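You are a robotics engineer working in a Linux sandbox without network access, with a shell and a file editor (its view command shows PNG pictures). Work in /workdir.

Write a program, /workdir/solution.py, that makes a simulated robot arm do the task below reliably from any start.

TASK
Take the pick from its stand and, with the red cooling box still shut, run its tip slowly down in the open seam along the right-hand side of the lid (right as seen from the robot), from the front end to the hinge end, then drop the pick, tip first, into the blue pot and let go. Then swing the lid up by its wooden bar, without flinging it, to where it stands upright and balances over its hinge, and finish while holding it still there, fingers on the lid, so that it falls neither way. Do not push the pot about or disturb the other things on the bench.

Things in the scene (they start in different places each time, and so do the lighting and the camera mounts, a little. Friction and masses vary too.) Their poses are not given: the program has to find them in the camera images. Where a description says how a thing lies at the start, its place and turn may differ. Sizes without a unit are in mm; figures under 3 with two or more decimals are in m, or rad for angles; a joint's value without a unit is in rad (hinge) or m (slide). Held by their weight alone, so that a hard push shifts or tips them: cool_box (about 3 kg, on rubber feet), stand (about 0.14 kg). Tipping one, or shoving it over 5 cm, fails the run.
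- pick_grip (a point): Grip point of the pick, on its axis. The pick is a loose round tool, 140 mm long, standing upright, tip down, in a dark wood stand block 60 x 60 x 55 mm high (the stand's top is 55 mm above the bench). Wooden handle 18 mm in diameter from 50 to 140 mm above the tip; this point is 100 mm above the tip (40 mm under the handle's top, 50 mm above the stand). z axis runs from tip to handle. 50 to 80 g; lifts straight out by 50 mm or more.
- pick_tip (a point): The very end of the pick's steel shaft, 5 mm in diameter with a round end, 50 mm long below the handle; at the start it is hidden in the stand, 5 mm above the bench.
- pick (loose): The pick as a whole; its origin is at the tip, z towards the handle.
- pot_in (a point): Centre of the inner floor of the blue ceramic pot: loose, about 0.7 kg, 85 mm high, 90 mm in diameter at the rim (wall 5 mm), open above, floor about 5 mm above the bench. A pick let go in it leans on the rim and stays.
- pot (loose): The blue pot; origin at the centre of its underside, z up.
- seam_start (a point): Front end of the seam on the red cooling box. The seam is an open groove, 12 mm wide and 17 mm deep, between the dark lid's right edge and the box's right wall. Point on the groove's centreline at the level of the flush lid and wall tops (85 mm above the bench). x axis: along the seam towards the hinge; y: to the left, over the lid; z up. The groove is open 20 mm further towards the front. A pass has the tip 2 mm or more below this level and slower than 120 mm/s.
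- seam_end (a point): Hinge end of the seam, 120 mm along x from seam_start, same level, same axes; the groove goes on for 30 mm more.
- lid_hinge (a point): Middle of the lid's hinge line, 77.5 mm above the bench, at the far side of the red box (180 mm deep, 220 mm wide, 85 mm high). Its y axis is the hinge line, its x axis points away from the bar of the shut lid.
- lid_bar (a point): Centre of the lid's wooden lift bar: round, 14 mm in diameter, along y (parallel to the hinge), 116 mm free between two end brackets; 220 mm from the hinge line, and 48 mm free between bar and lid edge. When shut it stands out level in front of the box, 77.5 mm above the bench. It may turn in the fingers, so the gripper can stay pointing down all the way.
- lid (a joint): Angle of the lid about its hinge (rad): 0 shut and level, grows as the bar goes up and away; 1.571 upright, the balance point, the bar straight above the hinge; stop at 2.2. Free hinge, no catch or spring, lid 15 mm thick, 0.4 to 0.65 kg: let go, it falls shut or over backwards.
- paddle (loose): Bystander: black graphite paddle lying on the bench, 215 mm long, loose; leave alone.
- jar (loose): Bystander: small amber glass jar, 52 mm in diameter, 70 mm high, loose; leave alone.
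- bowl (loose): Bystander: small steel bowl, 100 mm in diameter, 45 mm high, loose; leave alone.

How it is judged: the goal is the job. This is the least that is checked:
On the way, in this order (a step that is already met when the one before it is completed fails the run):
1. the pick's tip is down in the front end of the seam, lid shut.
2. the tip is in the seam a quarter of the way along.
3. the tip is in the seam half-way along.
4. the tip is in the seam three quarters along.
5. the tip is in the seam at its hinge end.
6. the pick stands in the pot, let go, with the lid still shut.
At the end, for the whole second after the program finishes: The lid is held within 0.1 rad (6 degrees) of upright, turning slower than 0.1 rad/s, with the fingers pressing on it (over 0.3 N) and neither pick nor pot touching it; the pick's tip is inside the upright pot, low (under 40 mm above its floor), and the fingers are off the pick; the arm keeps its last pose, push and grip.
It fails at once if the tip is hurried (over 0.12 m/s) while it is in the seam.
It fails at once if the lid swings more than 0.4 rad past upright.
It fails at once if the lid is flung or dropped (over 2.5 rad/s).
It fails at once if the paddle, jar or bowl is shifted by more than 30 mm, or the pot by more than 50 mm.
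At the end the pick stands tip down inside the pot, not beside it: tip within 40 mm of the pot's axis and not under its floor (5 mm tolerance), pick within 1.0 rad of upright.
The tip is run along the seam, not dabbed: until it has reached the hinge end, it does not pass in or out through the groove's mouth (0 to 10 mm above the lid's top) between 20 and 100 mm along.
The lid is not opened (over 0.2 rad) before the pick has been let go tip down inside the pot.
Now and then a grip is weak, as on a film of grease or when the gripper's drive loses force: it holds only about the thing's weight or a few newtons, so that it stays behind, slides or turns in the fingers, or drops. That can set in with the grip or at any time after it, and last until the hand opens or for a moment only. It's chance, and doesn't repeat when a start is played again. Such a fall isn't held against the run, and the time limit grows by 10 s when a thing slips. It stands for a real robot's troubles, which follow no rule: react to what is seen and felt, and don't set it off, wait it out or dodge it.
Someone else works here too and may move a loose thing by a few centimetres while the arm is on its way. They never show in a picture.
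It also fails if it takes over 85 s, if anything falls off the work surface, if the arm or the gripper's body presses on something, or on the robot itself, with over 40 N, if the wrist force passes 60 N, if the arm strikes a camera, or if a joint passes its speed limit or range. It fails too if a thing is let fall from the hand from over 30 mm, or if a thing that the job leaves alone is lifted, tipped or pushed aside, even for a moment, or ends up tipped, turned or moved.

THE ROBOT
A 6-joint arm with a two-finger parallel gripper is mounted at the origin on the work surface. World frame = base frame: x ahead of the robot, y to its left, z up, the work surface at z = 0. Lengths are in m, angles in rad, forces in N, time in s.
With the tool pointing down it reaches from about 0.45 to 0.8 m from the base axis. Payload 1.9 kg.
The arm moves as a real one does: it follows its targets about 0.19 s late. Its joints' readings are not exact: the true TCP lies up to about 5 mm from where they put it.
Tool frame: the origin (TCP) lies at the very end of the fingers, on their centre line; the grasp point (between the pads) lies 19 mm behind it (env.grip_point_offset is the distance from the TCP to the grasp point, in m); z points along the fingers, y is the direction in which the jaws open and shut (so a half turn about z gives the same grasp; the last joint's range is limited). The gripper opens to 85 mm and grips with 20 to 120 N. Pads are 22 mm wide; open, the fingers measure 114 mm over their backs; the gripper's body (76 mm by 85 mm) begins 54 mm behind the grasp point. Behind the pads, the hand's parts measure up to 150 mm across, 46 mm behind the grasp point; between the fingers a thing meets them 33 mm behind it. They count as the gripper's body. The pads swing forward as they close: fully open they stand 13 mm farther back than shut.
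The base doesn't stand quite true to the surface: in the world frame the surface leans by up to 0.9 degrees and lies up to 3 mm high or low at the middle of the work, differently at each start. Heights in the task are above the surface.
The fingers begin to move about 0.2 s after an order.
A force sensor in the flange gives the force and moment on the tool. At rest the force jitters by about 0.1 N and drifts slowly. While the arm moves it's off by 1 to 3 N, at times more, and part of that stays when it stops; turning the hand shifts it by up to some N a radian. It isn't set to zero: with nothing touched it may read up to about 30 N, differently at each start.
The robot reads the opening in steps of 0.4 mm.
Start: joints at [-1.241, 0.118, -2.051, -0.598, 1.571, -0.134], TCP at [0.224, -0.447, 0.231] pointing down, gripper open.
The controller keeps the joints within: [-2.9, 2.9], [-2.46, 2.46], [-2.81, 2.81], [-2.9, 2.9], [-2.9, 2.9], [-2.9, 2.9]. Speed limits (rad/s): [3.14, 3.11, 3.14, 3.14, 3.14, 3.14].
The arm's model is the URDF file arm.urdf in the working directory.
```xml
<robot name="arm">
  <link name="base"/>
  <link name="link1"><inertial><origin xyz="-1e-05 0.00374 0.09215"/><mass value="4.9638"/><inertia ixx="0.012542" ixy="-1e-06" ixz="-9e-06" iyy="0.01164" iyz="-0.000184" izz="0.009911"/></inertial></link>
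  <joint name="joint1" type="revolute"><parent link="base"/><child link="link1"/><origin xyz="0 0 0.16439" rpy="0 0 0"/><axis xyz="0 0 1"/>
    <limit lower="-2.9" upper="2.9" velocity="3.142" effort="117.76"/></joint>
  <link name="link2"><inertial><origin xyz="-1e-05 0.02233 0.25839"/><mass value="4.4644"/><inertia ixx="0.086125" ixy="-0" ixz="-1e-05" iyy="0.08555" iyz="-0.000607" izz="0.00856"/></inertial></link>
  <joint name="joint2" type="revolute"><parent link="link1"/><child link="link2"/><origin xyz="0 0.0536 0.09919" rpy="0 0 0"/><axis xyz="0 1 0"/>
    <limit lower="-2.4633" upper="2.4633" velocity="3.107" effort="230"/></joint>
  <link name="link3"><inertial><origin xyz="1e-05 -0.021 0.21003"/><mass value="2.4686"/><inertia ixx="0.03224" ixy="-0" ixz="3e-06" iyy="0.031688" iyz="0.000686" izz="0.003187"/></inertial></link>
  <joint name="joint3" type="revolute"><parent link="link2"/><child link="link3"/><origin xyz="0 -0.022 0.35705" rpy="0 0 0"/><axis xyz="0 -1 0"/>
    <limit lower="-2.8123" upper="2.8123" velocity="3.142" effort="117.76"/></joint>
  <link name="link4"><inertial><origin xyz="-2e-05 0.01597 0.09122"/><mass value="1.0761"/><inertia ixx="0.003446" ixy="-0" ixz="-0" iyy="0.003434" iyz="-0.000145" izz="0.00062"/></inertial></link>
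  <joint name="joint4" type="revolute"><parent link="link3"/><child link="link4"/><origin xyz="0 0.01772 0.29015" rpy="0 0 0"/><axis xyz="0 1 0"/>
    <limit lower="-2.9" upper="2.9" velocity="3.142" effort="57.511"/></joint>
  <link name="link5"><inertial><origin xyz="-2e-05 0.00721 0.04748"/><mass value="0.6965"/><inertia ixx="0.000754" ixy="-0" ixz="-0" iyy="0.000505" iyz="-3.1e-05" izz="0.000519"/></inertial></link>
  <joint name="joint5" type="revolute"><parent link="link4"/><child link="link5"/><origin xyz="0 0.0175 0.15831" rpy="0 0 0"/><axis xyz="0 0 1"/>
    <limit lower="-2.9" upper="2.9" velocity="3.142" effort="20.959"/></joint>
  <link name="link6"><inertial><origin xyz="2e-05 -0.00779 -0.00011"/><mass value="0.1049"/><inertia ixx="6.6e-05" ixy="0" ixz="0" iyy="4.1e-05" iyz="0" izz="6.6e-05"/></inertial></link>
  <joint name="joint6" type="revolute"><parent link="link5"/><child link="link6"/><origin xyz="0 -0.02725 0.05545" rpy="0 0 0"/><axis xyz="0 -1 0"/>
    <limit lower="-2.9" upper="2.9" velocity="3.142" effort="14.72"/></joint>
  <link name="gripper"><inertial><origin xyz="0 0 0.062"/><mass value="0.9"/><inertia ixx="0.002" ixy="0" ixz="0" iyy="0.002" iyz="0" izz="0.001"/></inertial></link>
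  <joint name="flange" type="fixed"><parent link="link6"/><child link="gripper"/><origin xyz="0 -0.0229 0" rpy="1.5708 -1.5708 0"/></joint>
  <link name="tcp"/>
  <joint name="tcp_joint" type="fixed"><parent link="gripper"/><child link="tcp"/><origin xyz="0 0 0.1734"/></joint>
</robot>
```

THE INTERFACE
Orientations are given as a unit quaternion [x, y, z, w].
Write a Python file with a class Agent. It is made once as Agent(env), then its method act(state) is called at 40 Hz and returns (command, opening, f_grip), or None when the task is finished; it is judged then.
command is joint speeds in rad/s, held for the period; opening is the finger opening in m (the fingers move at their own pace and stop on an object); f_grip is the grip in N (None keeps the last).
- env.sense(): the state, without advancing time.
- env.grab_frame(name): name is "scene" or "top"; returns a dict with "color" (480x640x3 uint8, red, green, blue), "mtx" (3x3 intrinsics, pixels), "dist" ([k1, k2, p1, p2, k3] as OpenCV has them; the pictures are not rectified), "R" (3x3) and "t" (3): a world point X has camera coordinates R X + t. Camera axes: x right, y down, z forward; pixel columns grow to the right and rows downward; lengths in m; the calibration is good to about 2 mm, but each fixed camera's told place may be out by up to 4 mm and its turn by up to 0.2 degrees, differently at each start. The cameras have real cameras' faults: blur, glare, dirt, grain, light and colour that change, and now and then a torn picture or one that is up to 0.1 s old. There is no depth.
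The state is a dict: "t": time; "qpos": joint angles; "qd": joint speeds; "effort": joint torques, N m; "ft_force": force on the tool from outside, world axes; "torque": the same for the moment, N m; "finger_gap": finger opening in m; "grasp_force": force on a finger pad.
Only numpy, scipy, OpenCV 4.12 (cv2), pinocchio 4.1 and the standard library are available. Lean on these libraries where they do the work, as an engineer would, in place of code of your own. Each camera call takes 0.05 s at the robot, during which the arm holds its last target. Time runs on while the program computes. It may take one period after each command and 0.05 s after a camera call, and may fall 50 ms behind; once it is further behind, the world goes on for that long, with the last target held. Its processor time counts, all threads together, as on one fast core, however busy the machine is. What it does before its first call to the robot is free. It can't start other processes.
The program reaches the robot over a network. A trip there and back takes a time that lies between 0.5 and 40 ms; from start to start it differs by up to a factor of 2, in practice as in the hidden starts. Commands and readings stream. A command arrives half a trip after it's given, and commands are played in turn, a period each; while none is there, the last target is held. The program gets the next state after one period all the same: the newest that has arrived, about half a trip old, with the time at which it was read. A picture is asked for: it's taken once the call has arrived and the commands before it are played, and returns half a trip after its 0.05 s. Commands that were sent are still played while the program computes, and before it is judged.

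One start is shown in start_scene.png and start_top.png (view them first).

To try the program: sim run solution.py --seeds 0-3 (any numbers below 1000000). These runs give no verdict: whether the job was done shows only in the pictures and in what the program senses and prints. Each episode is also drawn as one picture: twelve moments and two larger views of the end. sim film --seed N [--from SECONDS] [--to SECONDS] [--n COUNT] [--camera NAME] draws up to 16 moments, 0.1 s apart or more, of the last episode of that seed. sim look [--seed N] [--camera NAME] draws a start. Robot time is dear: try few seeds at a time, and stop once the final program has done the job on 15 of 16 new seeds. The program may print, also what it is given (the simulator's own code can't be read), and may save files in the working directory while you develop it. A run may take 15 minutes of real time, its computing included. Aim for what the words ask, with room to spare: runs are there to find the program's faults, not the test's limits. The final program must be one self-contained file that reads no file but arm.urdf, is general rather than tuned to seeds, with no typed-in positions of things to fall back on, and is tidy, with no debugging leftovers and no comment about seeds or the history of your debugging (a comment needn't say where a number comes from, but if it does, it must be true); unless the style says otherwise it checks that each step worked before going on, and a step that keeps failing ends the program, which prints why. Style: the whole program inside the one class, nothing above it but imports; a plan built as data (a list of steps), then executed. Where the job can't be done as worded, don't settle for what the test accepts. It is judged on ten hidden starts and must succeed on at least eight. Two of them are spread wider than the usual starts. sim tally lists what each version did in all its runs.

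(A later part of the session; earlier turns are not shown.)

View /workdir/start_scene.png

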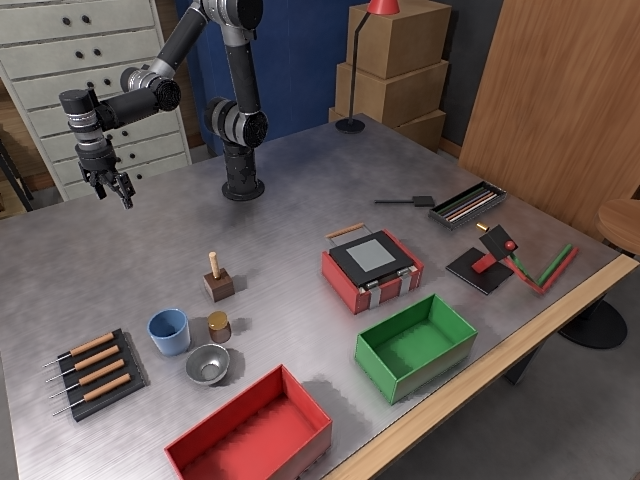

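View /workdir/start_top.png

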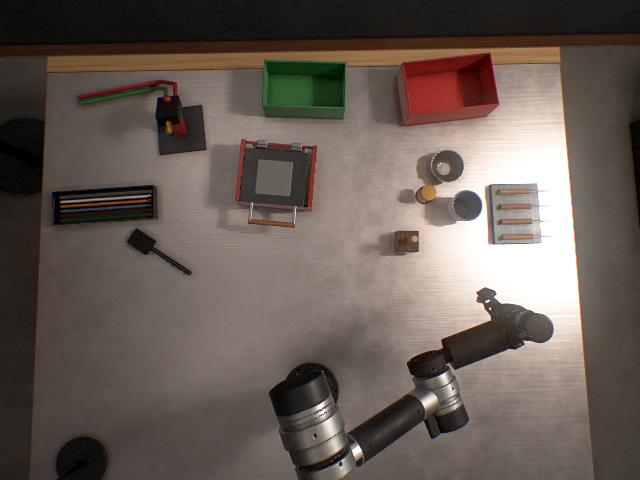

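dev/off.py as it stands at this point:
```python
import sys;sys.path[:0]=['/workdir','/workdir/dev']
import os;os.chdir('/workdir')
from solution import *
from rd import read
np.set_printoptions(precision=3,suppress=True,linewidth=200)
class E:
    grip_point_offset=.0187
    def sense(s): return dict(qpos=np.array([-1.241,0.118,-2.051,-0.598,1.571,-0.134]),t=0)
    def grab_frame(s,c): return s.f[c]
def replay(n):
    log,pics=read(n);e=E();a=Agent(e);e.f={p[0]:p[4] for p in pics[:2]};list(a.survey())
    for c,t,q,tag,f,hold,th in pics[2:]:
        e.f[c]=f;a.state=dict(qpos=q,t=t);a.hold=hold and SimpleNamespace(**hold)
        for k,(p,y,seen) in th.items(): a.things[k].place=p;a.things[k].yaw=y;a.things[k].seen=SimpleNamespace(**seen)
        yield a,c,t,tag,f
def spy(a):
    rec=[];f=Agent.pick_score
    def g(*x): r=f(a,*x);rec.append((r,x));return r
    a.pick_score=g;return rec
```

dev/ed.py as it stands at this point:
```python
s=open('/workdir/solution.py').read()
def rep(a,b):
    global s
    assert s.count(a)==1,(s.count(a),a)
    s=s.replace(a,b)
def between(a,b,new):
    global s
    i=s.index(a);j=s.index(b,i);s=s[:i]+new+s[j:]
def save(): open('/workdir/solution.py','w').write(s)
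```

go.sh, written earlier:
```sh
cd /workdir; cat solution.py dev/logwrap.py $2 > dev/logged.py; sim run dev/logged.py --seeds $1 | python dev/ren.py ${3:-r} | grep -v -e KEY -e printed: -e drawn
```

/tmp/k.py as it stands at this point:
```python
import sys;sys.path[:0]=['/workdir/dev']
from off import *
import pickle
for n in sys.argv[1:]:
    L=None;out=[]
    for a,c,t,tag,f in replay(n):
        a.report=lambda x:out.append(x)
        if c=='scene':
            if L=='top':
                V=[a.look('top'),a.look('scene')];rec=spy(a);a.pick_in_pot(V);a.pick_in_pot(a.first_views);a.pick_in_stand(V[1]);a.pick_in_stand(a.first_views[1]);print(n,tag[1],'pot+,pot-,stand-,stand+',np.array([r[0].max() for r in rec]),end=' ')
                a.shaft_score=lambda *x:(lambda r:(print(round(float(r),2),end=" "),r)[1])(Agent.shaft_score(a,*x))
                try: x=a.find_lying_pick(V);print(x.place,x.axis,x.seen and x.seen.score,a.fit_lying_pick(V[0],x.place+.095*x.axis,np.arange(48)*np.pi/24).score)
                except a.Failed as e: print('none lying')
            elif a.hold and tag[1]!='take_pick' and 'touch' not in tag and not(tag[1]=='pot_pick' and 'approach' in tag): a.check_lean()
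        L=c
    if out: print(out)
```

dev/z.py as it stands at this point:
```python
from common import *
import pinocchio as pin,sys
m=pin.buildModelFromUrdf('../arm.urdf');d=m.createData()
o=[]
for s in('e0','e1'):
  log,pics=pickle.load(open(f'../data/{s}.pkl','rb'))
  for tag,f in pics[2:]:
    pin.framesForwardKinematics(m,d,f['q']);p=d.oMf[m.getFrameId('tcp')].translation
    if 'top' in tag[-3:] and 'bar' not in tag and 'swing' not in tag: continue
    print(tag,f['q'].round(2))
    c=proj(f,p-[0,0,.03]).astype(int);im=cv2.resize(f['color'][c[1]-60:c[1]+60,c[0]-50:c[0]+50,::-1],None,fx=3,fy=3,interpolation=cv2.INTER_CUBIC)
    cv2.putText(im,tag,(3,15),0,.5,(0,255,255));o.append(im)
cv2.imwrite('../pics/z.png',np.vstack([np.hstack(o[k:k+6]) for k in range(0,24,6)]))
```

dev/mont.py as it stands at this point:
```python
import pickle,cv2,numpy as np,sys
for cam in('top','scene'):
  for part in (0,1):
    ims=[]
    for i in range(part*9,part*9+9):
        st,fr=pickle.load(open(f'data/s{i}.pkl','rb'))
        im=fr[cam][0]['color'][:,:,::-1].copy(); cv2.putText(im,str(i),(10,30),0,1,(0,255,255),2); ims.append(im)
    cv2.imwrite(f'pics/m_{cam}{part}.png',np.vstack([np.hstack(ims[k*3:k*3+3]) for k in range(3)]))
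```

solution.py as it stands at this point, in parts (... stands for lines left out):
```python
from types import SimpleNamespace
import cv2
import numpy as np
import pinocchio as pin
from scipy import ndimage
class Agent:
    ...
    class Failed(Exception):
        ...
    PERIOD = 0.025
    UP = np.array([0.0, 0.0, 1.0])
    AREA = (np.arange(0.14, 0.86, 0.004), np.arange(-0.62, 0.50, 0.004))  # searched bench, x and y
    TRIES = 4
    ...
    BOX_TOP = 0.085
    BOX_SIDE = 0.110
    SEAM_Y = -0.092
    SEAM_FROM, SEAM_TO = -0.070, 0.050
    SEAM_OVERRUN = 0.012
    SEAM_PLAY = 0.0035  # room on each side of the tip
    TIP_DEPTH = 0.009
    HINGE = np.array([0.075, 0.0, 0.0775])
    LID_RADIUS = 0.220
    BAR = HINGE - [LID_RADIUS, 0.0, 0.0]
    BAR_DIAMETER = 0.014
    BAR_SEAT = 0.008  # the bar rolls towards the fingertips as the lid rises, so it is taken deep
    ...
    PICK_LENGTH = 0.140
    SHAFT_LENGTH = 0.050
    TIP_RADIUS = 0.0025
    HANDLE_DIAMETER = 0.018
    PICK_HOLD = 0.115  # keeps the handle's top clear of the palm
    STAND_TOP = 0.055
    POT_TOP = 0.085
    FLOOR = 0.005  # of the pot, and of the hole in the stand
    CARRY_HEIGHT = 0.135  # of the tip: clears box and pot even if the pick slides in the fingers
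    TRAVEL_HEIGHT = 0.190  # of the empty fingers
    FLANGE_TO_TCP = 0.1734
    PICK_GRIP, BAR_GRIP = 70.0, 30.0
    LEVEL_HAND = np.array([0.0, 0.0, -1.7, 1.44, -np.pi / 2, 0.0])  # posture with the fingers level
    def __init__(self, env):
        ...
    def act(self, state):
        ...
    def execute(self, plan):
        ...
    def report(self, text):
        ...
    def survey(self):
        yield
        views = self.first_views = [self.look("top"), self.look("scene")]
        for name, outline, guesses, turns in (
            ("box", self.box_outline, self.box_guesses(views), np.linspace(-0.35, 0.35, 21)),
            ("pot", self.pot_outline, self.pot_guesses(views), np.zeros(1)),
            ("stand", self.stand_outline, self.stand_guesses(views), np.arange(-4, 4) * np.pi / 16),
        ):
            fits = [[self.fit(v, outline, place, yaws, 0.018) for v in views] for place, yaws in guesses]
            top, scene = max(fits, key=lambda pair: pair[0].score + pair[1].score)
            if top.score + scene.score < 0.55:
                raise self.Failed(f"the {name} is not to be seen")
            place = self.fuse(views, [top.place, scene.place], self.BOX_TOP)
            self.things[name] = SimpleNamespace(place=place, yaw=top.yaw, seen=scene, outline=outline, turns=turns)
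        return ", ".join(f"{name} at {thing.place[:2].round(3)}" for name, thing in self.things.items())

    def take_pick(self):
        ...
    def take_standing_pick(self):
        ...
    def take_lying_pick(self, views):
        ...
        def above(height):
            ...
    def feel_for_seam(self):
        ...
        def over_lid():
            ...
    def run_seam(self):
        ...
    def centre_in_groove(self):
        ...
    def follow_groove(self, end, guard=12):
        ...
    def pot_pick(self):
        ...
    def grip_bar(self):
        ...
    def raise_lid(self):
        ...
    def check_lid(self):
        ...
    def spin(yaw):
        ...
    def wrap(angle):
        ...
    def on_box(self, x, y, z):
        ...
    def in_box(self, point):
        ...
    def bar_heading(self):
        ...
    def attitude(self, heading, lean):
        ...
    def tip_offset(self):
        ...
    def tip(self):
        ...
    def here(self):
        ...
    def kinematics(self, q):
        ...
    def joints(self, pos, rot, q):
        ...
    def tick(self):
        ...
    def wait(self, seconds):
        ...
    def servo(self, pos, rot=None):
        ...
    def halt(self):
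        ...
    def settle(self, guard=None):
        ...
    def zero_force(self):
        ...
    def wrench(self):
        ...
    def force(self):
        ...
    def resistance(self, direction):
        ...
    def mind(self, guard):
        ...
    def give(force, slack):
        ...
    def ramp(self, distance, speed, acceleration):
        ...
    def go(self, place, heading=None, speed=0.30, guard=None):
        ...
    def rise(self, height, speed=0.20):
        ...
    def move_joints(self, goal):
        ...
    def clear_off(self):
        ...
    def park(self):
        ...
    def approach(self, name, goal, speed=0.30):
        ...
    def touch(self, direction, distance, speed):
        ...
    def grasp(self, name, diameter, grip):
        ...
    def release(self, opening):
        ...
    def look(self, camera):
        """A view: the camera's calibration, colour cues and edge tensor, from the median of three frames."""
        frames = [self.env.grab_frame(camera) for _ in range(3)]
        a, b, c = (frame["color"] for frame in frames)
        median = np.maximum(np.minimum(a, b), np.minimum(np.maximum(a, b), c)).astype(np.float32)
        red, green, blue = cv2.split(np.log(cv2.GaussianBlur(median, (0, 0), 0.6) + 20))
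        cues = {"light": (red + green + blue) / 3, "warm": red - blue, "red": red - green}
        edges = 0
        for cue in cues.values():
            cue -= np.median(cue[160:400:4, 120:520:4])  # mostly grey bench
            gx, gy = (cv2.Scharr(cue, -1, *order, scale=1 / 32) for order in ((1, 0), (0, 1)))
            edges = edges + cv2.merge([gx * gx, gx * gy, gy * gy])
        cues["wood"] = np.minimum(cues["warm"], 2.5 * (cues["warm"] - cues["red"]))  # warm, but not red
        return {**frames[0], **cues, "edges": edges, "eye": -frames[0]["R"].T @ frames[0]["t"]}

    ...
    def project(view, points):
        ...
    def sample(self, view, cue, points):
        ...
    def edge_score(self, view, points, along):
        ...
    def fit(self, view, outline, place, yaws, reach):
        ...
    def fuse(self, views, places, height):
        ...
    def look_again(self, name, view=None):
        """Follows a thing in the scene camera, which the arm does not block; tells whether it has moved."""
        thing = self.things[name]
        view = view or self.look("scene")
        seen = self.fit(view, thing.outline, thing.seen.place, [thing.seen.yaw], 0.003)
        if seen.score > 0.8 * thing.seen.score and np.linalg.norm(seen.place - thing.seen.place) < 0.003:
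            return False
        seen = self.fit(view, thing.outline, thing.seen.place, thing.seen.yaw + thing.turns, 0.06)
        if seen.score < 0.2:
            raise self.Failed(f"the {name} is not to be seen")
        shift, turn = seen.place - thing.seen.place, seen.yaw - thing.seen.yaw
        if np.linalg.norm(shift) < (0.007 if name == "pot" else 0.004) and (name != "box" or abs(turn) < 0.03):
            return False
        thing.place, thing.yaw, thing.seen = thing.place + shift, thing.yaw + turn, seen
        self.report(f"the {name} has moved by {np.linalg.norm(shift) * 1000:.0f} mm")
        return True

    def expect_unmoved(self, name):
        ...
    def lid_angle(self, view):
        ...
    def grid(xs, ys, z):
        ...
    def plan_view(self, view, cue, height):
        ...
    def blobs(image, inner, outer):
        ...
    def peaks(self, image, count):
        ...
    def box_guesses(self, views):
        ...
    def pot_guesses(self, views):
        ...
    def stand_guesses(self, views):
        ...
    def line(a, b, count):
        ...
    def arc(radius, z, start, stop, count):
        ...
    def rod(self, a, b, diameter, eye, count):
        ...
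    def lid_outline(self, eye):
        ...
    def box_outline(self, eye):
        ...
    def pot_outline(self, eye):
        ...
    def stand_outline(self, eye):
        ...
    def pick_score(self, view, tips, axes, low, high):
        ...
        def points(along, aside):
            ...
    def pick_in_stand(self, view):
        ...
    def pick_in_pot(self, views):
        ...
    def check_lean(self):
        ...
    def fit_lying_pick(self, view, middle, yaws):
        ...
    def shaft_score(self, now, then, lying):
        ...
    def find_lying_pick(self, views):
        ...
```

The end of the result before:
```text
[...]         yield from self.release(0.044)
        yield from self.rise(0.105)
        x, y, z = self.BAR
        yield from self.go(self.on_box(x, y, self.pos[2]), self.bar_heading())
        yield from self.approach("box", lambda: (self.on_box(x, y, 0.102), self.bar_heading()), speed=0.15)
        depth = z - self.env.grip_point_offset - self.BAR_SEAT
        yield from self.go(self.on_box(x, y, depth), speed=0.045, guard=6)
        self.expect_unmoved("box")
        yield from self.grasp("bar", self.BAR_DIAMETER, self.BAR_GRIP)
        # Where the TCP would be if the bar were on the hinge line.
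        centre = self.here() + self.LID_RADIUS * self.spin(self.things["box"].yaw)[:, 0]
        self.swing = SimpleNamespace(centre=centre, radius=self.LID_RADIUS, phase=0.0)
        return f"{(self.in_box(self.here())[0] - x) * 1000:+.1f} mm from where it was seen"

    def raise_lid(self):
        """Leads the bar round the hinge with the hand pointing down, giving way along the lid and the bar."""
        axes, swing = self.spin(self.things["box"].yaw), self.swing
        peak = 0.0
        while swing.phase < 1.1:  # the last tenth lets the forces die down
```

```bash
cd /workdir; sed -i 's/self.fit(v, outline, place, yaws, 0.018)/self.fit(v, outline, place, yaws, 0.024)/' solution.py; sim run solution.py --seeds 100-107 | tee dev/f1.txt | grep -v printed:
```

```text
seed 100: ran (55.78 s, 1.05 s of it while the program computed)
  peaks (forces smoothed over 0.04 s; joint_speed as a share of its limit): {'wrist_N': 14.48, 'joint_speed': 0.42}
      0.0 s  find the things: box at [ 0.645 -0.01 ], pot at [ 0.375 -0.379], stand at [ 0.548 -0.312]
      7.3 s  take the pick: from the stand, fingers 16.4 mm apart
     17.9 s  feel for the seam: +1.4 mm aside and +0.7 mm up from where it was seen
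     28.9 s  run the seam: groove felt at both ends, -0.3 and -1.0 mm from where expected
     41.8 s  put the pick in the pot: felt on its floor and seen leaning in it
     47.3 s  grip the bar: +1.0 mm from where it was seen
     53.9 s  raise the lid: force up to 16 N, the bar crept 8 mm along the fingers
     54.2 s  check the lid: seen at 1.580 rad, held with 31 N
seed 101: ran (55.66 s, 0.83 s of it while the program computed)
  peaks (forces smoothed over 0.04 s; joint_speed as a share of its limit): {'wrist_N': 14.93, 'joint_speed': 0.37}
      0.0 s  find the things: box at [0.588 0.063], pot at [ 0.416 -0.395], stand at [ 0.41  -0.179]
      7.8 s  take the pick: from the stand, fingers 16.4 mm apart
     17.9 s  feel for the seam: +1.4 mm aside and +2.5 mm up from where it was seen
     28.9 s  run the seam: groove felt at both ends, -0.6 and -0.7 mm from where expected
     41.9 s  put the pick in the pot: felt on its floor and seen leaning in it
     47.1 s  grip the bar: +0.7 mm from where it was seen
     53.8 s  raise the lid: force up to 16 N, the bar crept 12 mm along the fingers
     54.0 s  check the lid: seen at 1.565 rad, held with 31 N
seed 102: ran (58.54 s, 0.97 s of it while the program computed)
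  peaks (forces smoothed over 0.04 s; joint_speed as a share of its limit): {'wrist_N': 16.26, 'joint_speed': 0.48}; upsets: ['cool_box was moved 26 mm at 11.0 s']
      0.0 s  find the things: box at [0.548 0.171], pot at [ 0.471 -0.183], stand at [ 0.46  -0.313]
      5.7 s  the grip on the pick is only 27 N
      9.0 s  take the pick: from the stand, fingers 16.4 mm apart
     11.2 s  the box has moved by 27 mm
     20.5 s  feel for the seam: -1.4 mm aside and +7.1 mm up from where it was seen
     31.8 s  run the seam: groove felt at both ends, -0.1 and -2.0 mm from where expected
     44.3 s  put the pick in the pot: felt on its floor and seen leaning in it
     50.0 s  grip the bar: +1.3 mm from where it was seen
     56.6 s  raise the lid: force up to 17 N, the bar crept 11 mm along the fingers
     57.0 s  check the lid: seen at 1.570 rad, held with 31 N
seed 103: ran (56.89 s, 1.36 s of it while the program computed)
  peaks (forces smoothed over 0.04 s; joint_speed as a share of its limit): {'wrist_N': 13.62, 'joint_speed': 0.4}; upsets: ['cool_box was moved 18 mm at 9.1 s']
      0.0 s  find the things: box at [0.574 0.059], pot at [ 0.393 -0.332], stand at [ 0.541 -0.275]
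      7.8 s  take the pick: from the stand, fingers 16.4 mm apart
      9.5 s  the box has moved by 18 mm
     19.1 s  feel for the seam: -2.6 mm aside and +0.7 mm up from where it was seen
     30.2 s  run the seam: groove felt at both ends, -0.7 and +0.7 mm from where expected
     42.7 s  put the pick in the pot: felt on its floor and seen leaning in it
     48.4 s  grip the bar: -0.3 mm from where it was seen
     55.0 s  raise the lid: force up to 15 N, the bar crept 10 mm along the fingers
     55.3 s  check the lid: seen at 1.570 rad, held with 31 N
seed 104: ran (55.82 s, 0.58 s of it while the program computed)
  peaks (forces smoothed over 0.04 s; joint_speed as a share of its limit): {'wrist_N': 14.55, 'joint_speed': 0.56}
      0.0 s  find the things: box at [0.556 0.173], pot at [ 0.484 -0.113], stand at [ 0.562 -0.292]
      7.7 s  take the pick: from the stand, fingers 16.4 mm apart
     18.2 s  feel for the seam: -1.1 mm aside and +3.8 mm up from where it was seen
     29.3 s  run the seam: groove felt at both ends, -0.3 and -1.2 mm from where expected
     41.6 s  put the pick in the pot: felt on its floor and seen leaning in it
     47.3 s  grip the bar: +1.0 mm from where it was seen
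     53.9 s  raise the lid: force up to 15 N, the bar crept 7 mm along the fingers
     54.2 s  check the lid: seen at 1.540 rad, held with 30 N
seed 105: ran (72.27 s, 0.93 s of it while the program computed)
  peaks (forces smoothed over 0.04 s; joint_speed as a share of its limit): {'wrist_N': 10.7, 'joint_speed': 0.32}; upsets: ['cool_box was moved 29 mm at 11.9 s']
      0.0 s  find the things: box at [0.637 0.105], pot at [ 0.488 -0.457], stand at [ 0.523 -0.199]
      7.6 s  take the pick: from the stand, fingers 16.4 mm apart
     12.7 s  the box has moved by 30 mm
     12.7 s  feel for the seam failed: the box is no longer where it was
     13.7 s  take the pick: still in the fingers
     23.8 s  feel for the seam: -4.3 mm aside and +0.3 mm up from where it was seen
     34.9 s  run the seam: groove felt at both ends, -0.6 and -0.1 mm from where expected
     43.3 s  put the pick in the pot failed: the pot is not to be seen
     43.8 s  take the pick: still in the fingers
     50.5 s  put the pick in the pot failed: the pot is not to be seen
     51.0 s  take the pick: still in the fingers
     57.8 s  put the pick in the pot failed: the pot is not to be seen
     58.3 s  take the pick: still in the fingers
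     70.3 s  put the pick in the pot failed: the pot is not to be seen
     71.0 s  giving up: 'put the pick in the pot' failed 4 times
seed 106: ran (55.34 s, 0.47 s of it while the program computed)
  peaks (forces smoothed over 0.04 s; joint_speed as a share of its limit): {'wrist_N': 15.69, 'joint_speed': 0.51}
      0.0 s  find the things: box at [0.621 0.068], pot at [ 0.456 -0.139], stand at [ 0.569 -0.296]
      7.5 s  take the pick: from the stand, fingers 16.4 mm apart
     17.9 s  feel for the seam: -0.1 mm aside and +2.2 mm up from where it was seen
     29.0 s  run the seam: groove felt at both ends, -0.4 and -0.9 mm from where expected
     41.2 s  put the pick in the pot: felt on its floor and seen leaning in it
     46.8 s  grip the bar: +1.2 mm from where it was seen
     53.4 s  raise the lid: force up to 16 N, the bar crept 11 mm along the fingers
     53.7 s  check the lid: seen at 1.555 rad, held with 31 N
seed 107: ran (55.93 s, 0.67 s of it while the program computed)
  peaks (forces smoothed over 0.04 s; joint_speed as a share of its limit): {'wrist_N': 11.69, 'joint_speed': 0.39}
      0.0 s  find the things: box at [0.638 0.037], pot at [ 0.448 -0.378], stand at [ 0.578 -0.153]
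      7.9 s  take the pick: from the stand, fingers 16.4 mm apart
     17.9 s  feel for the seam: +3.6 mm aside and +0.8 mm up from where it was seen
     28.8 s  run the seam: groove felt at both ends, -0.6 and +0.4 mm from where expected
     41.8 s  put the pick in the pot: felt on its floor and seen leaning in it
     47.4 s  grip the bar: +0.5 mm from where it was seen
     54.0 s  raise the lid: force up to 12 N, the bar crept 8 mm along the fingers
     54.3 s  check the lid: seen at 1.575 rad, held with 31 N
seed 100 drawn, picture: /workdir/pics/film_48_100.png
seed 101 drawn, picture: /workdir/pics/film_48_101.png
seed 102 drawn, picture: /workdir/pics/film_48_102.png
seed 103 drawn, picture: /workdir/pics/film_48_103.png
seed 104 drawn, picture: /workdir/pics/film_48_104.png
seed 105 drawn, picture: /workdir/pics/film_48_105.png
seed 106 drawn, picture: /workdir/pics/film_48_106.png
seed 107 drawn, picture: /workdir/pics/film_48_107.png
8 run
```

```bash
cd /workdir; sim look --seed 105 --camera scene; sim film --seed 105 --from 38 --to 43.4 --n 4
```

View /workdir/pics/film_48_105.png

```text
picture: /workdir/pics/look_2.png
picture: /workdir/pics/part_1_105.png
```

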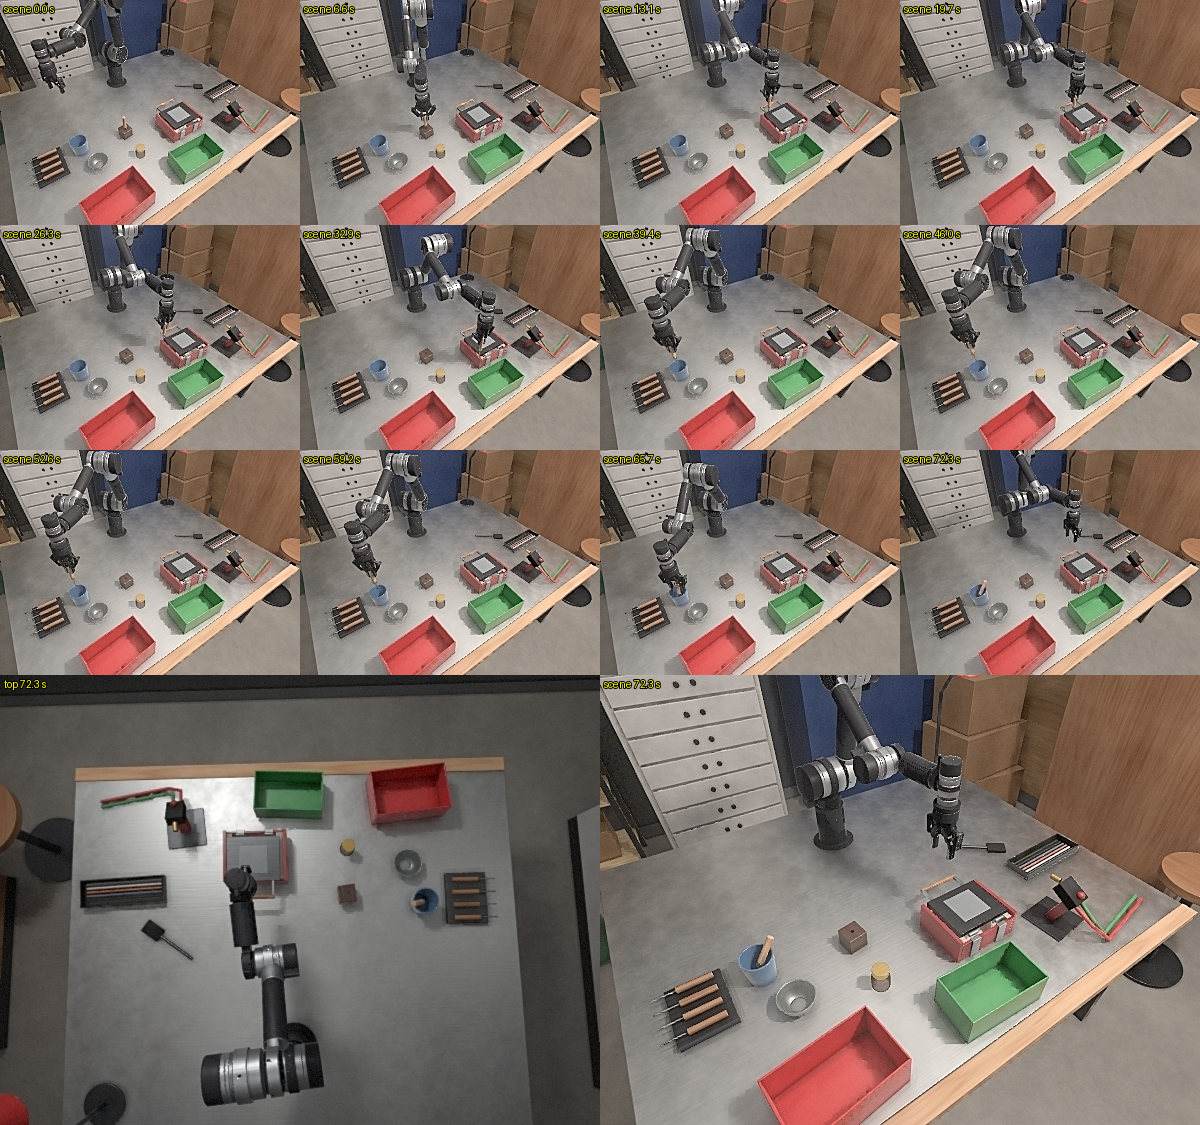

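```bash
cd /workdir; bash dev/go.sh 105; cat > /tmp/k.py <<'E'
import sys;sys.path[:0]=['/workdir/dev']
from off import *
o=[]
for a,c,t,tag,f in replay('r105'):
    if c=='scene':
        v=a.look(c);p=a.things['pot'];x=a.fit(v,p.outline,p.seen.place,[0.],.06);print(round(t,1),tag[1:3],p.seen.score,x.score,x.place-p.seen.place)
        if len(o)==0 or (tag[1]=='pot_pick' and len(o)<6):
            c0=a.project(v,p.seen.place+[0,0,.06]).astype(int);o.append(cv2.resize(v['color'][c0[1]-45:c0[1]+45,c0[0]-45:c0[0]+45,::-1],None,fx=4,fy=4,interpolation=cv2.INTER_CUBIC))
cv2.imwrite('pics/z.png',np.hstack(o))
E
python /tmp/k.py
```

View /workdir/pics/z.png

```text
seed 105: ran (63.29 s, 0.75 s of it while the program computed)
  peaks (forces smoothed over 0.04 s; joint_speed as a share of its limit): {'wrist_N': 10.25, 'joint_speed': 0.44}; upsets: ['cool_box was moved 29 mm at 11.7 s']
      0.0 s  find the things: box at [0.637 0.105], pot at [ 0.488 -0.457], stand at [ 0.523 -0.199]
      7.5 s  take the pick: from the stand, fingers 16.4 mm apart
     12.6 s  the box has moved by 30 mm
     12.6 s  feel for the seam failed: the box is no longer where it was
     13.5 s  take the pick: still in the fingers
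     23.6 s  feel for the seam: -4.3 mm aside and +0.3 mm up from where it was seen
     34.6 s  run the seam: groove felt at both ends, -0.6 and -0.2 mm from where expected
     42.9 s  put the pick in the pot failed: the pot is not to be seen
     43.4 s  take the pick: still in the fingers
     55.3 s  put the pick in the pot failed: the pot is not to be seen
     58.6 s  take the pick failed: the pot is not to be seen
     59.5 s  take the pick failed: the pot is not to be seen
     60.4 s  take the pick failed: the pot is not to be seen
     61.3 s  take the pick failed: the pot is not to be seen
     62.0 s  giving up: 'take the pick' failed 4 times
1 run
2.9 ['take_pick', 'take_standing_pick'] 0.25980562 0.2571452 [0. 0. 0.]
4.5 ['take_pick', 'take_standing_pick'] 0.25980562 0.25915998 [0. 0. 0.]
9.2 ['feel_for_seam', 'approach'] 0.25980562 0.25597438 [0. 0. 0.]
9.2 ['feel_for_seam', 'approach'] 0.25980562 0.257116 [0. 0. 0.]
12.6 ['feel_for_seam', 'touch'] 0.25980562 0.25715998 [-0.001  0.     0.   ]
15.6 ['feel_for_seam', 'approach'] 0.25980562 0.25975612 [-0. -0.  0.]
15.6 ['feel_for_seam', 'approach'] 0.25980562 0.2613437 [0. 0. 0.]
19.0 ['feel_for_seam', 'touch'] 0.25980562 0.2608819 [-0.  0.  0.]
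23.6 ['feel_for_seam', 'go'] 0.25980562 0.25635976 [-0.  0.  0.]
31.8 ['run_seam', 'follow_groove'] 0.25980562 0.25655523 [0. 0. 0.]
35.3 ['pot_pick', 'rise'] 0.25980562 0.25754854 [0. 0. 0.]
39.0 ['pot_pick', 'approach'] 0.25980562 0.24894606 [-0.  0.  0.]
42.9 ['pot_pick', 'touch'] 0.25980562 0.19820216 [-0.001  0.     0.   ]
44.7 ['pot_pick', 'rise'] 0.25980562 0.24525127 [0. 0. 0.]
46.1 ['pot_pick', 'approach'] 0.25980562 0.24836466 [-0.  0.  0.]
50.1 ['pot_pick', 'touch'] 0.25980562 0.20027278 [-0.001  0.     0.   ]
55.3 ['pot_pick', 'go'] 0.25980562 0.17444824 [-0.001 -0.     0.   ]
58.6 ['take_pick', 'park'] 0.25980562 0.18213183 [-0.001 -0.     0.   ]
59.5 ['take_pick', 'park'] 0.25980562 0.18479154 [-0.003  0.     0.   ]
60.4 ['take_pick', 'park'] 0.25980562 0.17546499 [-0.001 -0.     0.   ]
61.3 ['take_pick', 'park'] 0.25980562 0.18485782 [-0.003  0.     0.   ]
```

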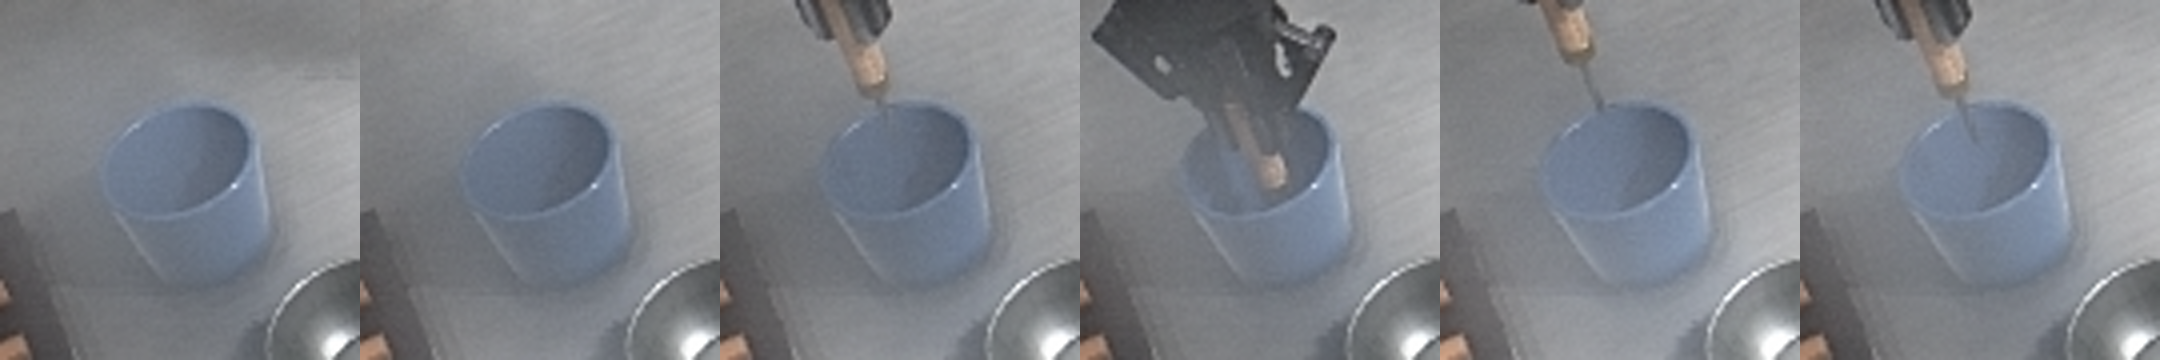

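```bash
cd /workdir/dev; python - <<'E'
from ed import *
rep('''        cues["wood"] =''','''        contrast = cv2.blur(edges[..., 0] + edges[..., 2], (41, 41))
        edges *= np.clip(0.010 / (contrast + 1e-6), 1, 6)[..., None]  # makes up for haze and smudges
        cues["wood"] =''')
between('        seen = self.fit(view, thing.outline, thing.seen.place, [thing.seen.yaw]','        thing.place, thing.yaw, thing.seen =','''        stayed = self.fit(view, thing.outline, thing.seen.place, [thing.seen.yaw], 0.003)
        if stayed.score > 0.8 * thing.seen.score and np.linalg.norm(stayed.place - thing.seen.place) < 0.003:
            return False
        seen = self.fit(view, thing.outline, thing.seen.place, thing.seen.yaw + thing.turns, 0.06)
        if seen.score < 0.35 * thing.seen.score:
            raise self.Failed(f"the {name} is not to be seen")
        shift, turn = seen.place - thing.seen.place, seen.yaw - thing.seen.yaw
        slight = np.linalg.norm(shift) < (0.007 if name == "pot" else 0.004) and (name != "box" or abs(turn) < 0.03)
        doubtful = np.linalg.norm(shift) > 0.010 and seen.score < 1.15 * stayed.score
        if slight or doubtful:
            return False
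''')
save()
E
cd ..; cat > /tmp/k.py <<'E'
import sys;sys.path[:0]=['/workdir/dev']
from off import *
import pickle
def rival(a,v,th,place):
    sp=np.arange(-20,21)*.003;sh=a.grid(sp,sp,0.).reshape(-1,3);sh=sh[np.linalg.norm(sh,axis=1)>.012];b=0
    for y in th.seen.yaw+th.turns[::2]:
        T=a.spin(y);s=np.concatenate(th.outline((v['eye']-place)@T))@T.T;b=max(b,a.edge_score(v,place+sh[:,None]+s[:,0],s[:,1]).max())
    return b
for n in sys.argv[1:]:
    L=None;out=[];row={};ref=None
    for a,c,t,tag,f in replay(n):
        a.report=lambda x:out.append((round(t,1),x))
        if c=='scene':
            v=a.look(c)
            nm={'take_pick':'stand' if 'take_standing_pick' in tag else None,'feel_for_seam':'box','pot_pick':'pot','grip_bar':'box'}.get(tag[1])
            if nm:
                th=a.things[nm];x=a.fit(v,th.outline,th.seen.place,th.seen.yaw+th.turns,.06);r=rival(a,v,th,x.place);row.setdefault(nm,[]).append((x.score/r,x.score,np.linalg.norm(x.place-th.seen.place)*1e3))
            if L=='top':
                V=[a.look('top'),v];rec=spy(a);a.pick_in_pot(V);a.pick_in_pot(a.first_views);a.pick_in_stand(V[1]);a.pick_in_stand(a.first_views[1]);print('   ',n,tag[1],np.array([r[0].max() for r in rec]).round(2),end=' ')
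                if tag[1]=='take_pick':
                  try: x=a.find_lying_pick(V);print(x.place,x.axis,end='')
                  except a.Failed as e: print('none lying',end='')
                print()
            elif a.hold and tag[1]!='take_pick' and 'touch' not in tag and not(tag[1]=='pot_pick' and 'approach' in tag): a.check_lean()
            if tag[1]=='check_lid': out.append(round(a.lid_angle(v),3))
        L=c
    print(n,{k:(np.min(x,0)[:2].round(2),np.array(x)[:,2].round().astype(int).tolist()) for k,x in row.items()},out)
E
python /tmp/k.py r105 i6 j16 j18 j19 r{2,3,4,5,8,9,10,11,12,13,14,15} | uniq
cat > /tmp/s.py <<'E'
import sys;sys.path[:0]=['/workdir/dev']
from off import *
import pickle
for i in range(20):
    e=E();e.f={c:x[0] for c,x in pickle.load(open(f'data/s{i}.pkl','rb'))[1].items()};a=Agent(e);list(a.survey());V=a.first_views;o=[]
    for nm in a.things:
        th=a.things[nm];r=[(sum(x.score for x in f),np.linalg.norm(f[0].place-th.place)) for f in([a.fit(v,th.outline,p,y,.024) for v in V] for p,y in getattr(a,nm+'_guesses')(V))]
        o+=[max(s for s,d in r),max([s for s,d in r if d>.03]+[0])]
    rec=spy(a);a.pick_in_pot(V);a.pick_in_stand(V[1]);print(i,np.round(o,2),np.array([r[0].max() for r in rec]).round(2))
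E
python /tmp/s.py
```

```text
    r105 pot_pick [ 0.94  0.9   0.16  0.45 -0.02  0.77] 
    r105 take_pick [ 0.94  0.9   0.16  0.45 -0.01  0.77] none lying
    r105 take_pick [ 0.94  0.91  0.16  0.45 -0.02  0.77] none lying
    r105 take_pick [ 0.94  0.9   0.16  0.45 -0.01  0.77] none lying
    r105 take_pick [ 0.94  0.91  0.16  0.45 -0.02  0.77] none lying
r105 {'stand': (array([1.73, 0.47]), [0, 2]), 'box': (array([1.43, 0.56]), [0, 1, 30, 1, 1, 1, 1]), 'pot': (array([1.66, 0.27]), [0, 1, 0, 0, 0, 0, 4])} []
    i6 take_pick [ 0.33  0.14  0.23  0.09 -0.29  0.73] [ 0.504 -0.002  0.095] [0.131 0.991 0.   ]
    i6 take_pick [ 0.17  0.11  0.23  0.09 -0.29  0.73] [ 0.498 -0.001  0.095] [0.131 0.991 0.   ]
    i6 pot_pick [ 0.77  0.83  0.23  0.09 -0.26  0.73] 
i6 {'stand': (array([1.76, 0.54]), [0, 0]), 'box': (array([1.47, 0.48]), [0, 0, 0, 1, 0]), 'pot': (array([1.83, 0.47]), [1, 1, 0, 1])} []
    j16 take_pick [0.22 0.13 0.37 0.16 0.67 0.68] none lying
    j16 pot_pick [ 0.75  0.81  0.37  0.16 -0.1   0.68] 
j16 {'stand': (array([1.5, 0.4]), [0, 1, 1, 2]), 'box': (array([1.54, 0.53]), [20, 1, 1, 0, 0, 0, 0, 0, 1]), 'pot': (array([1.63, 0.35]), [0, 0, 1, 0])} [np.float64(1.565)]
    j18 take_pick [ 0.13  0.13  0.02  0.13 -0.06  0.67] [ 0.635 -0.018  0.01 ] [-0.793 -0.609  0.   ]
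    j18 take_pick [ 0.18  0.13  0.02  0.13 -0.05  0.67] [ 0.635 -0.018  0.01 ] [-0.793 -0.609  0.   ]
    j18 take_pick [ 0.07  0.11  0.02  0.13 -0.05  0.67] [ 0.635 -0.018  0.01 ] [-0.793 -0.609  0.   ]
    j18 take_pick [ 0.09  0.12  0.02  0.13 -0.05  0.67] [ 0.635 -0.018  0.01 ] [-0.793 -0.609  0.   ]
j18 {'stand': (array([1.82, 0.53]), [1, 1]), 'box': (array([1.43, 0.51]), [0, 0, 35, 1, 1, 1, 0]), 'pot': (array([1.98, 0.58]), [1])} []
    j19 take_pick [ 0.32  0.12  0.33  0.06 -0.23  0.68] [0.52  0.008 0.012] [-0.091 -0.996  0.   ]
    j19 pot_pick [ 0.64  0.8   0.33  0.06 -0.22  0.68] 
j19 {'stand': (array([1.9 , 0.44]), [0, 0]), 'box': (array([1.36, 0.51]), [0, 0, 0, 0, 0, 0]), 'pot': (array([1.53, 0.44]), [0, 1, 1, 1])} [np.float64(1.555)]
    r2 pot_pick [ 0.82  0.89  0.27  0.15 -0.32  0.73] 
r2 {'stand': (array([1.5 , 0.47]), [0, 0]), 'box': (array([1.4 , 0.58]), [0, 0, 0, 18, 0, 0]), 'pot': (array([1.31, 0.34]), [0, 0, 0, 4, 1])} [np.float64(1.56)]
    r3 pot_pick [ 0.81  0.84  0.07  0.2  -0.32  0.76] 
r3 {'stand': (array([1.57, 0.42]), [0, 2]), 'box': (array([1.33, 0.52]), [25, 1, 1, 0, 0, 0]), 'pot': (array([1.57, 0.36]), [0, 0, 0, 2, 1])} [np.float64(1.55)]
    r4 pot_pick [ 0.72  0.71  0.29  0.11 -0.01  0.78] 
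r4 {'stand': (array([1.78, 0.55]), [1, 1, 1, 2]), 'box': (array([1.48, 0.57]), [0, 0, 1, 0, 1]), 'pot': (array([1.76, 0.45]), [2, 2, 2, 0, 2])} [np.float64(1.55)]
    r5 pot_pick [ 0.81  0.87  0.21  0.11 -0.18  0.64] 
r5 {'stand': (array([1.36, 0.47]), [1, 0]), 'box': (array([1.29, 0.36]), [0, 0, 0, 1, 2]), 'pot': (array([1.45, 0.24]), [0, 0, 1, 1, 3])} [np.float64(1.55)]
    r8 pot_pick [ 0.71  0.88  0.48  0.1  -0.19  0.68] 
r8 {'stand': (array([1.46, 0.47]), [1, 2]), 'box': (array([1.28, 0.5 ]), [0, 0, 1, 16, 1, 1]), 'pot': (array([1.6 , 0.31]), [0, 1, 1, 0])} [np.float64(1.59)]
    r9 pot_pick [ 0.83  0.88  0.44  0.11 -0.32  0.66] 
r9 {'stand': (array([1.44, 0.42]), [1, 0]), 'box': (array([1.42, 0.44]), [0, 1, 0, 23, 0, 0]), 'pot': (array([1.51, 0.26]), [0, 0, 1, 1])} [np.float64(1.57)]
    r10 pot_pick [ 0.83  0.84  0.16  0.14 -0.12  0.73] 
r10 {'stand': (array([1.71, 0.52]), [0, 0]), 'box': (array([1.23, 0.39]), [0, 0, 0, 1, 1]), 'pot': (array([1.73, 0.38]), [0, 0, 1, 0])} [np.float64(1.545)]
    r11 pot_pick [ 0.75  0.95  0.41  0.21 -0.05  0.77] 
r11 {'stand': (array([1.67, 0.51]), [0, 0]), 'box': (array([1.47, 0.54]), [0, 0, 0, 1, 0]), 'pot': (array([2.08, 0.4 ]), [1, 1, 0, 1])} [np.float64(1.55)]
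    r12 pot_pick [ 0.9   0.8  -0.07  0.17 -0.24  0.67] 
r12 {'stand': (array([1.73, 0.45]), [0, 1]), 'box': (array([1.34, 0.52]), [0, 1, 0, 0, 1]), 'pot': (array([1.68, 0.33]), [1, 0, 3, 2])} [np.float64(1.545)]
    r13 pot_pick [ 0.86  0.93  0.31  0.07 -0.26  0.69] 
r13 {'stand': (array([1.39, 0.38]), [1, 1]), 'box': (array([1.49, 0.54]), [32, 0, 0, 0, 0, 1]), 'pot': (array([1.58, 0.25]), [2, 0, 2, 1])} [np.float64(1.575)]
    r14 pot_pick [ 0.84  0.95  0.29  0.33 -0.2   0.73] 
r14 {'stand': (array([1.53, 0.4 ]), [1, 1]), 'box': (array([1.36, 0.52]), [1, 1, 1, 0, 1]), 'pot': (array([1.42, 0.28]), [2, 3, 1, 1])} [np.float64(1.56)]
    r15 pot_pick [ 0.77  0.85  0.34  0.15 -0.09  0.68] 
r15 {'stand': (array([2.08, 0.46]), [0, 1]), 'box': (array([1.43, 0.52]), [0, 0, 0, 0, 0]), 'pot': (array([1.46, 0.32]), [2, 2, 3, 4])} [np.float64(1.57)]
0 [1.06 0.   1.18 0.91 1.08 0.39] [0.25 0.15 0.69]
1 [1.13 0.   1.21 0.33 1.   0.36] [0.05 0.08 0.74]
2 [1.28 0.   1.02 0.23 1.05 0.32] [0.27 0.15 0.74]
3 [1.17 0.   1.09 0.3  0.99 0.32] [0.1  0.2  0.77]
4 [1.3  0.   1.23 0.31 1.17 0.43] [0.24 0.12 0.78]
5 [1.14 0.   1.06 0.27 1.11 0.35] [-0.05  0.19  0.63]
6 [1.24 0.   1.22 0.36 1.09 0.31] [0.31 0.11 0.75]
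7 [1.2  0.   1.11 0.31 1.15 0.28] [0.32 0.33 0.76]
8 [1.25 0.   1.14 0.94 1.2  0.34] [0.54 0.09 0.68]
9 [1.14 0.   1.06 0.82 1.02 0.37] [0.41 0.1  0.66]
10 [1.18 0.   1.21 0.85 1.07 0.29] [0.05 0.12 0.73]
11 [1.23 0.   1.2  0.31 1.11 0.31] [0.41 0.23 0.77]
12 [1.25 0.   1.12 0.33 0.86 0.3 ] [-0.01  0.16  0.66]
13 [1.19 0.   1.03 0.23 1.01 0.31] [0.41 0.13 0.7 ]
14 [1.19 0.   1.03 0.29 0.88 0.37] [0.31 0.19 0.75]
15 [1.2  0.   1.13 0.94 1.08 0.33] [0.34 0.17 0.68]
16 [1.23 0.   1.07 0.3  0.93 0.29] [0.42 0.13 0.68]
17 [1.2  0.   1.1  0.33 1.02 0.42] [0.2  0.04 0.74]
18 [1.2  0.   1.21 0.31 1.1  0.33] [0.08 0.1  0.66]
19 [1.24 0.   1.05 0.29 0.97 0.31] [0.34 0.06 0.68]
```

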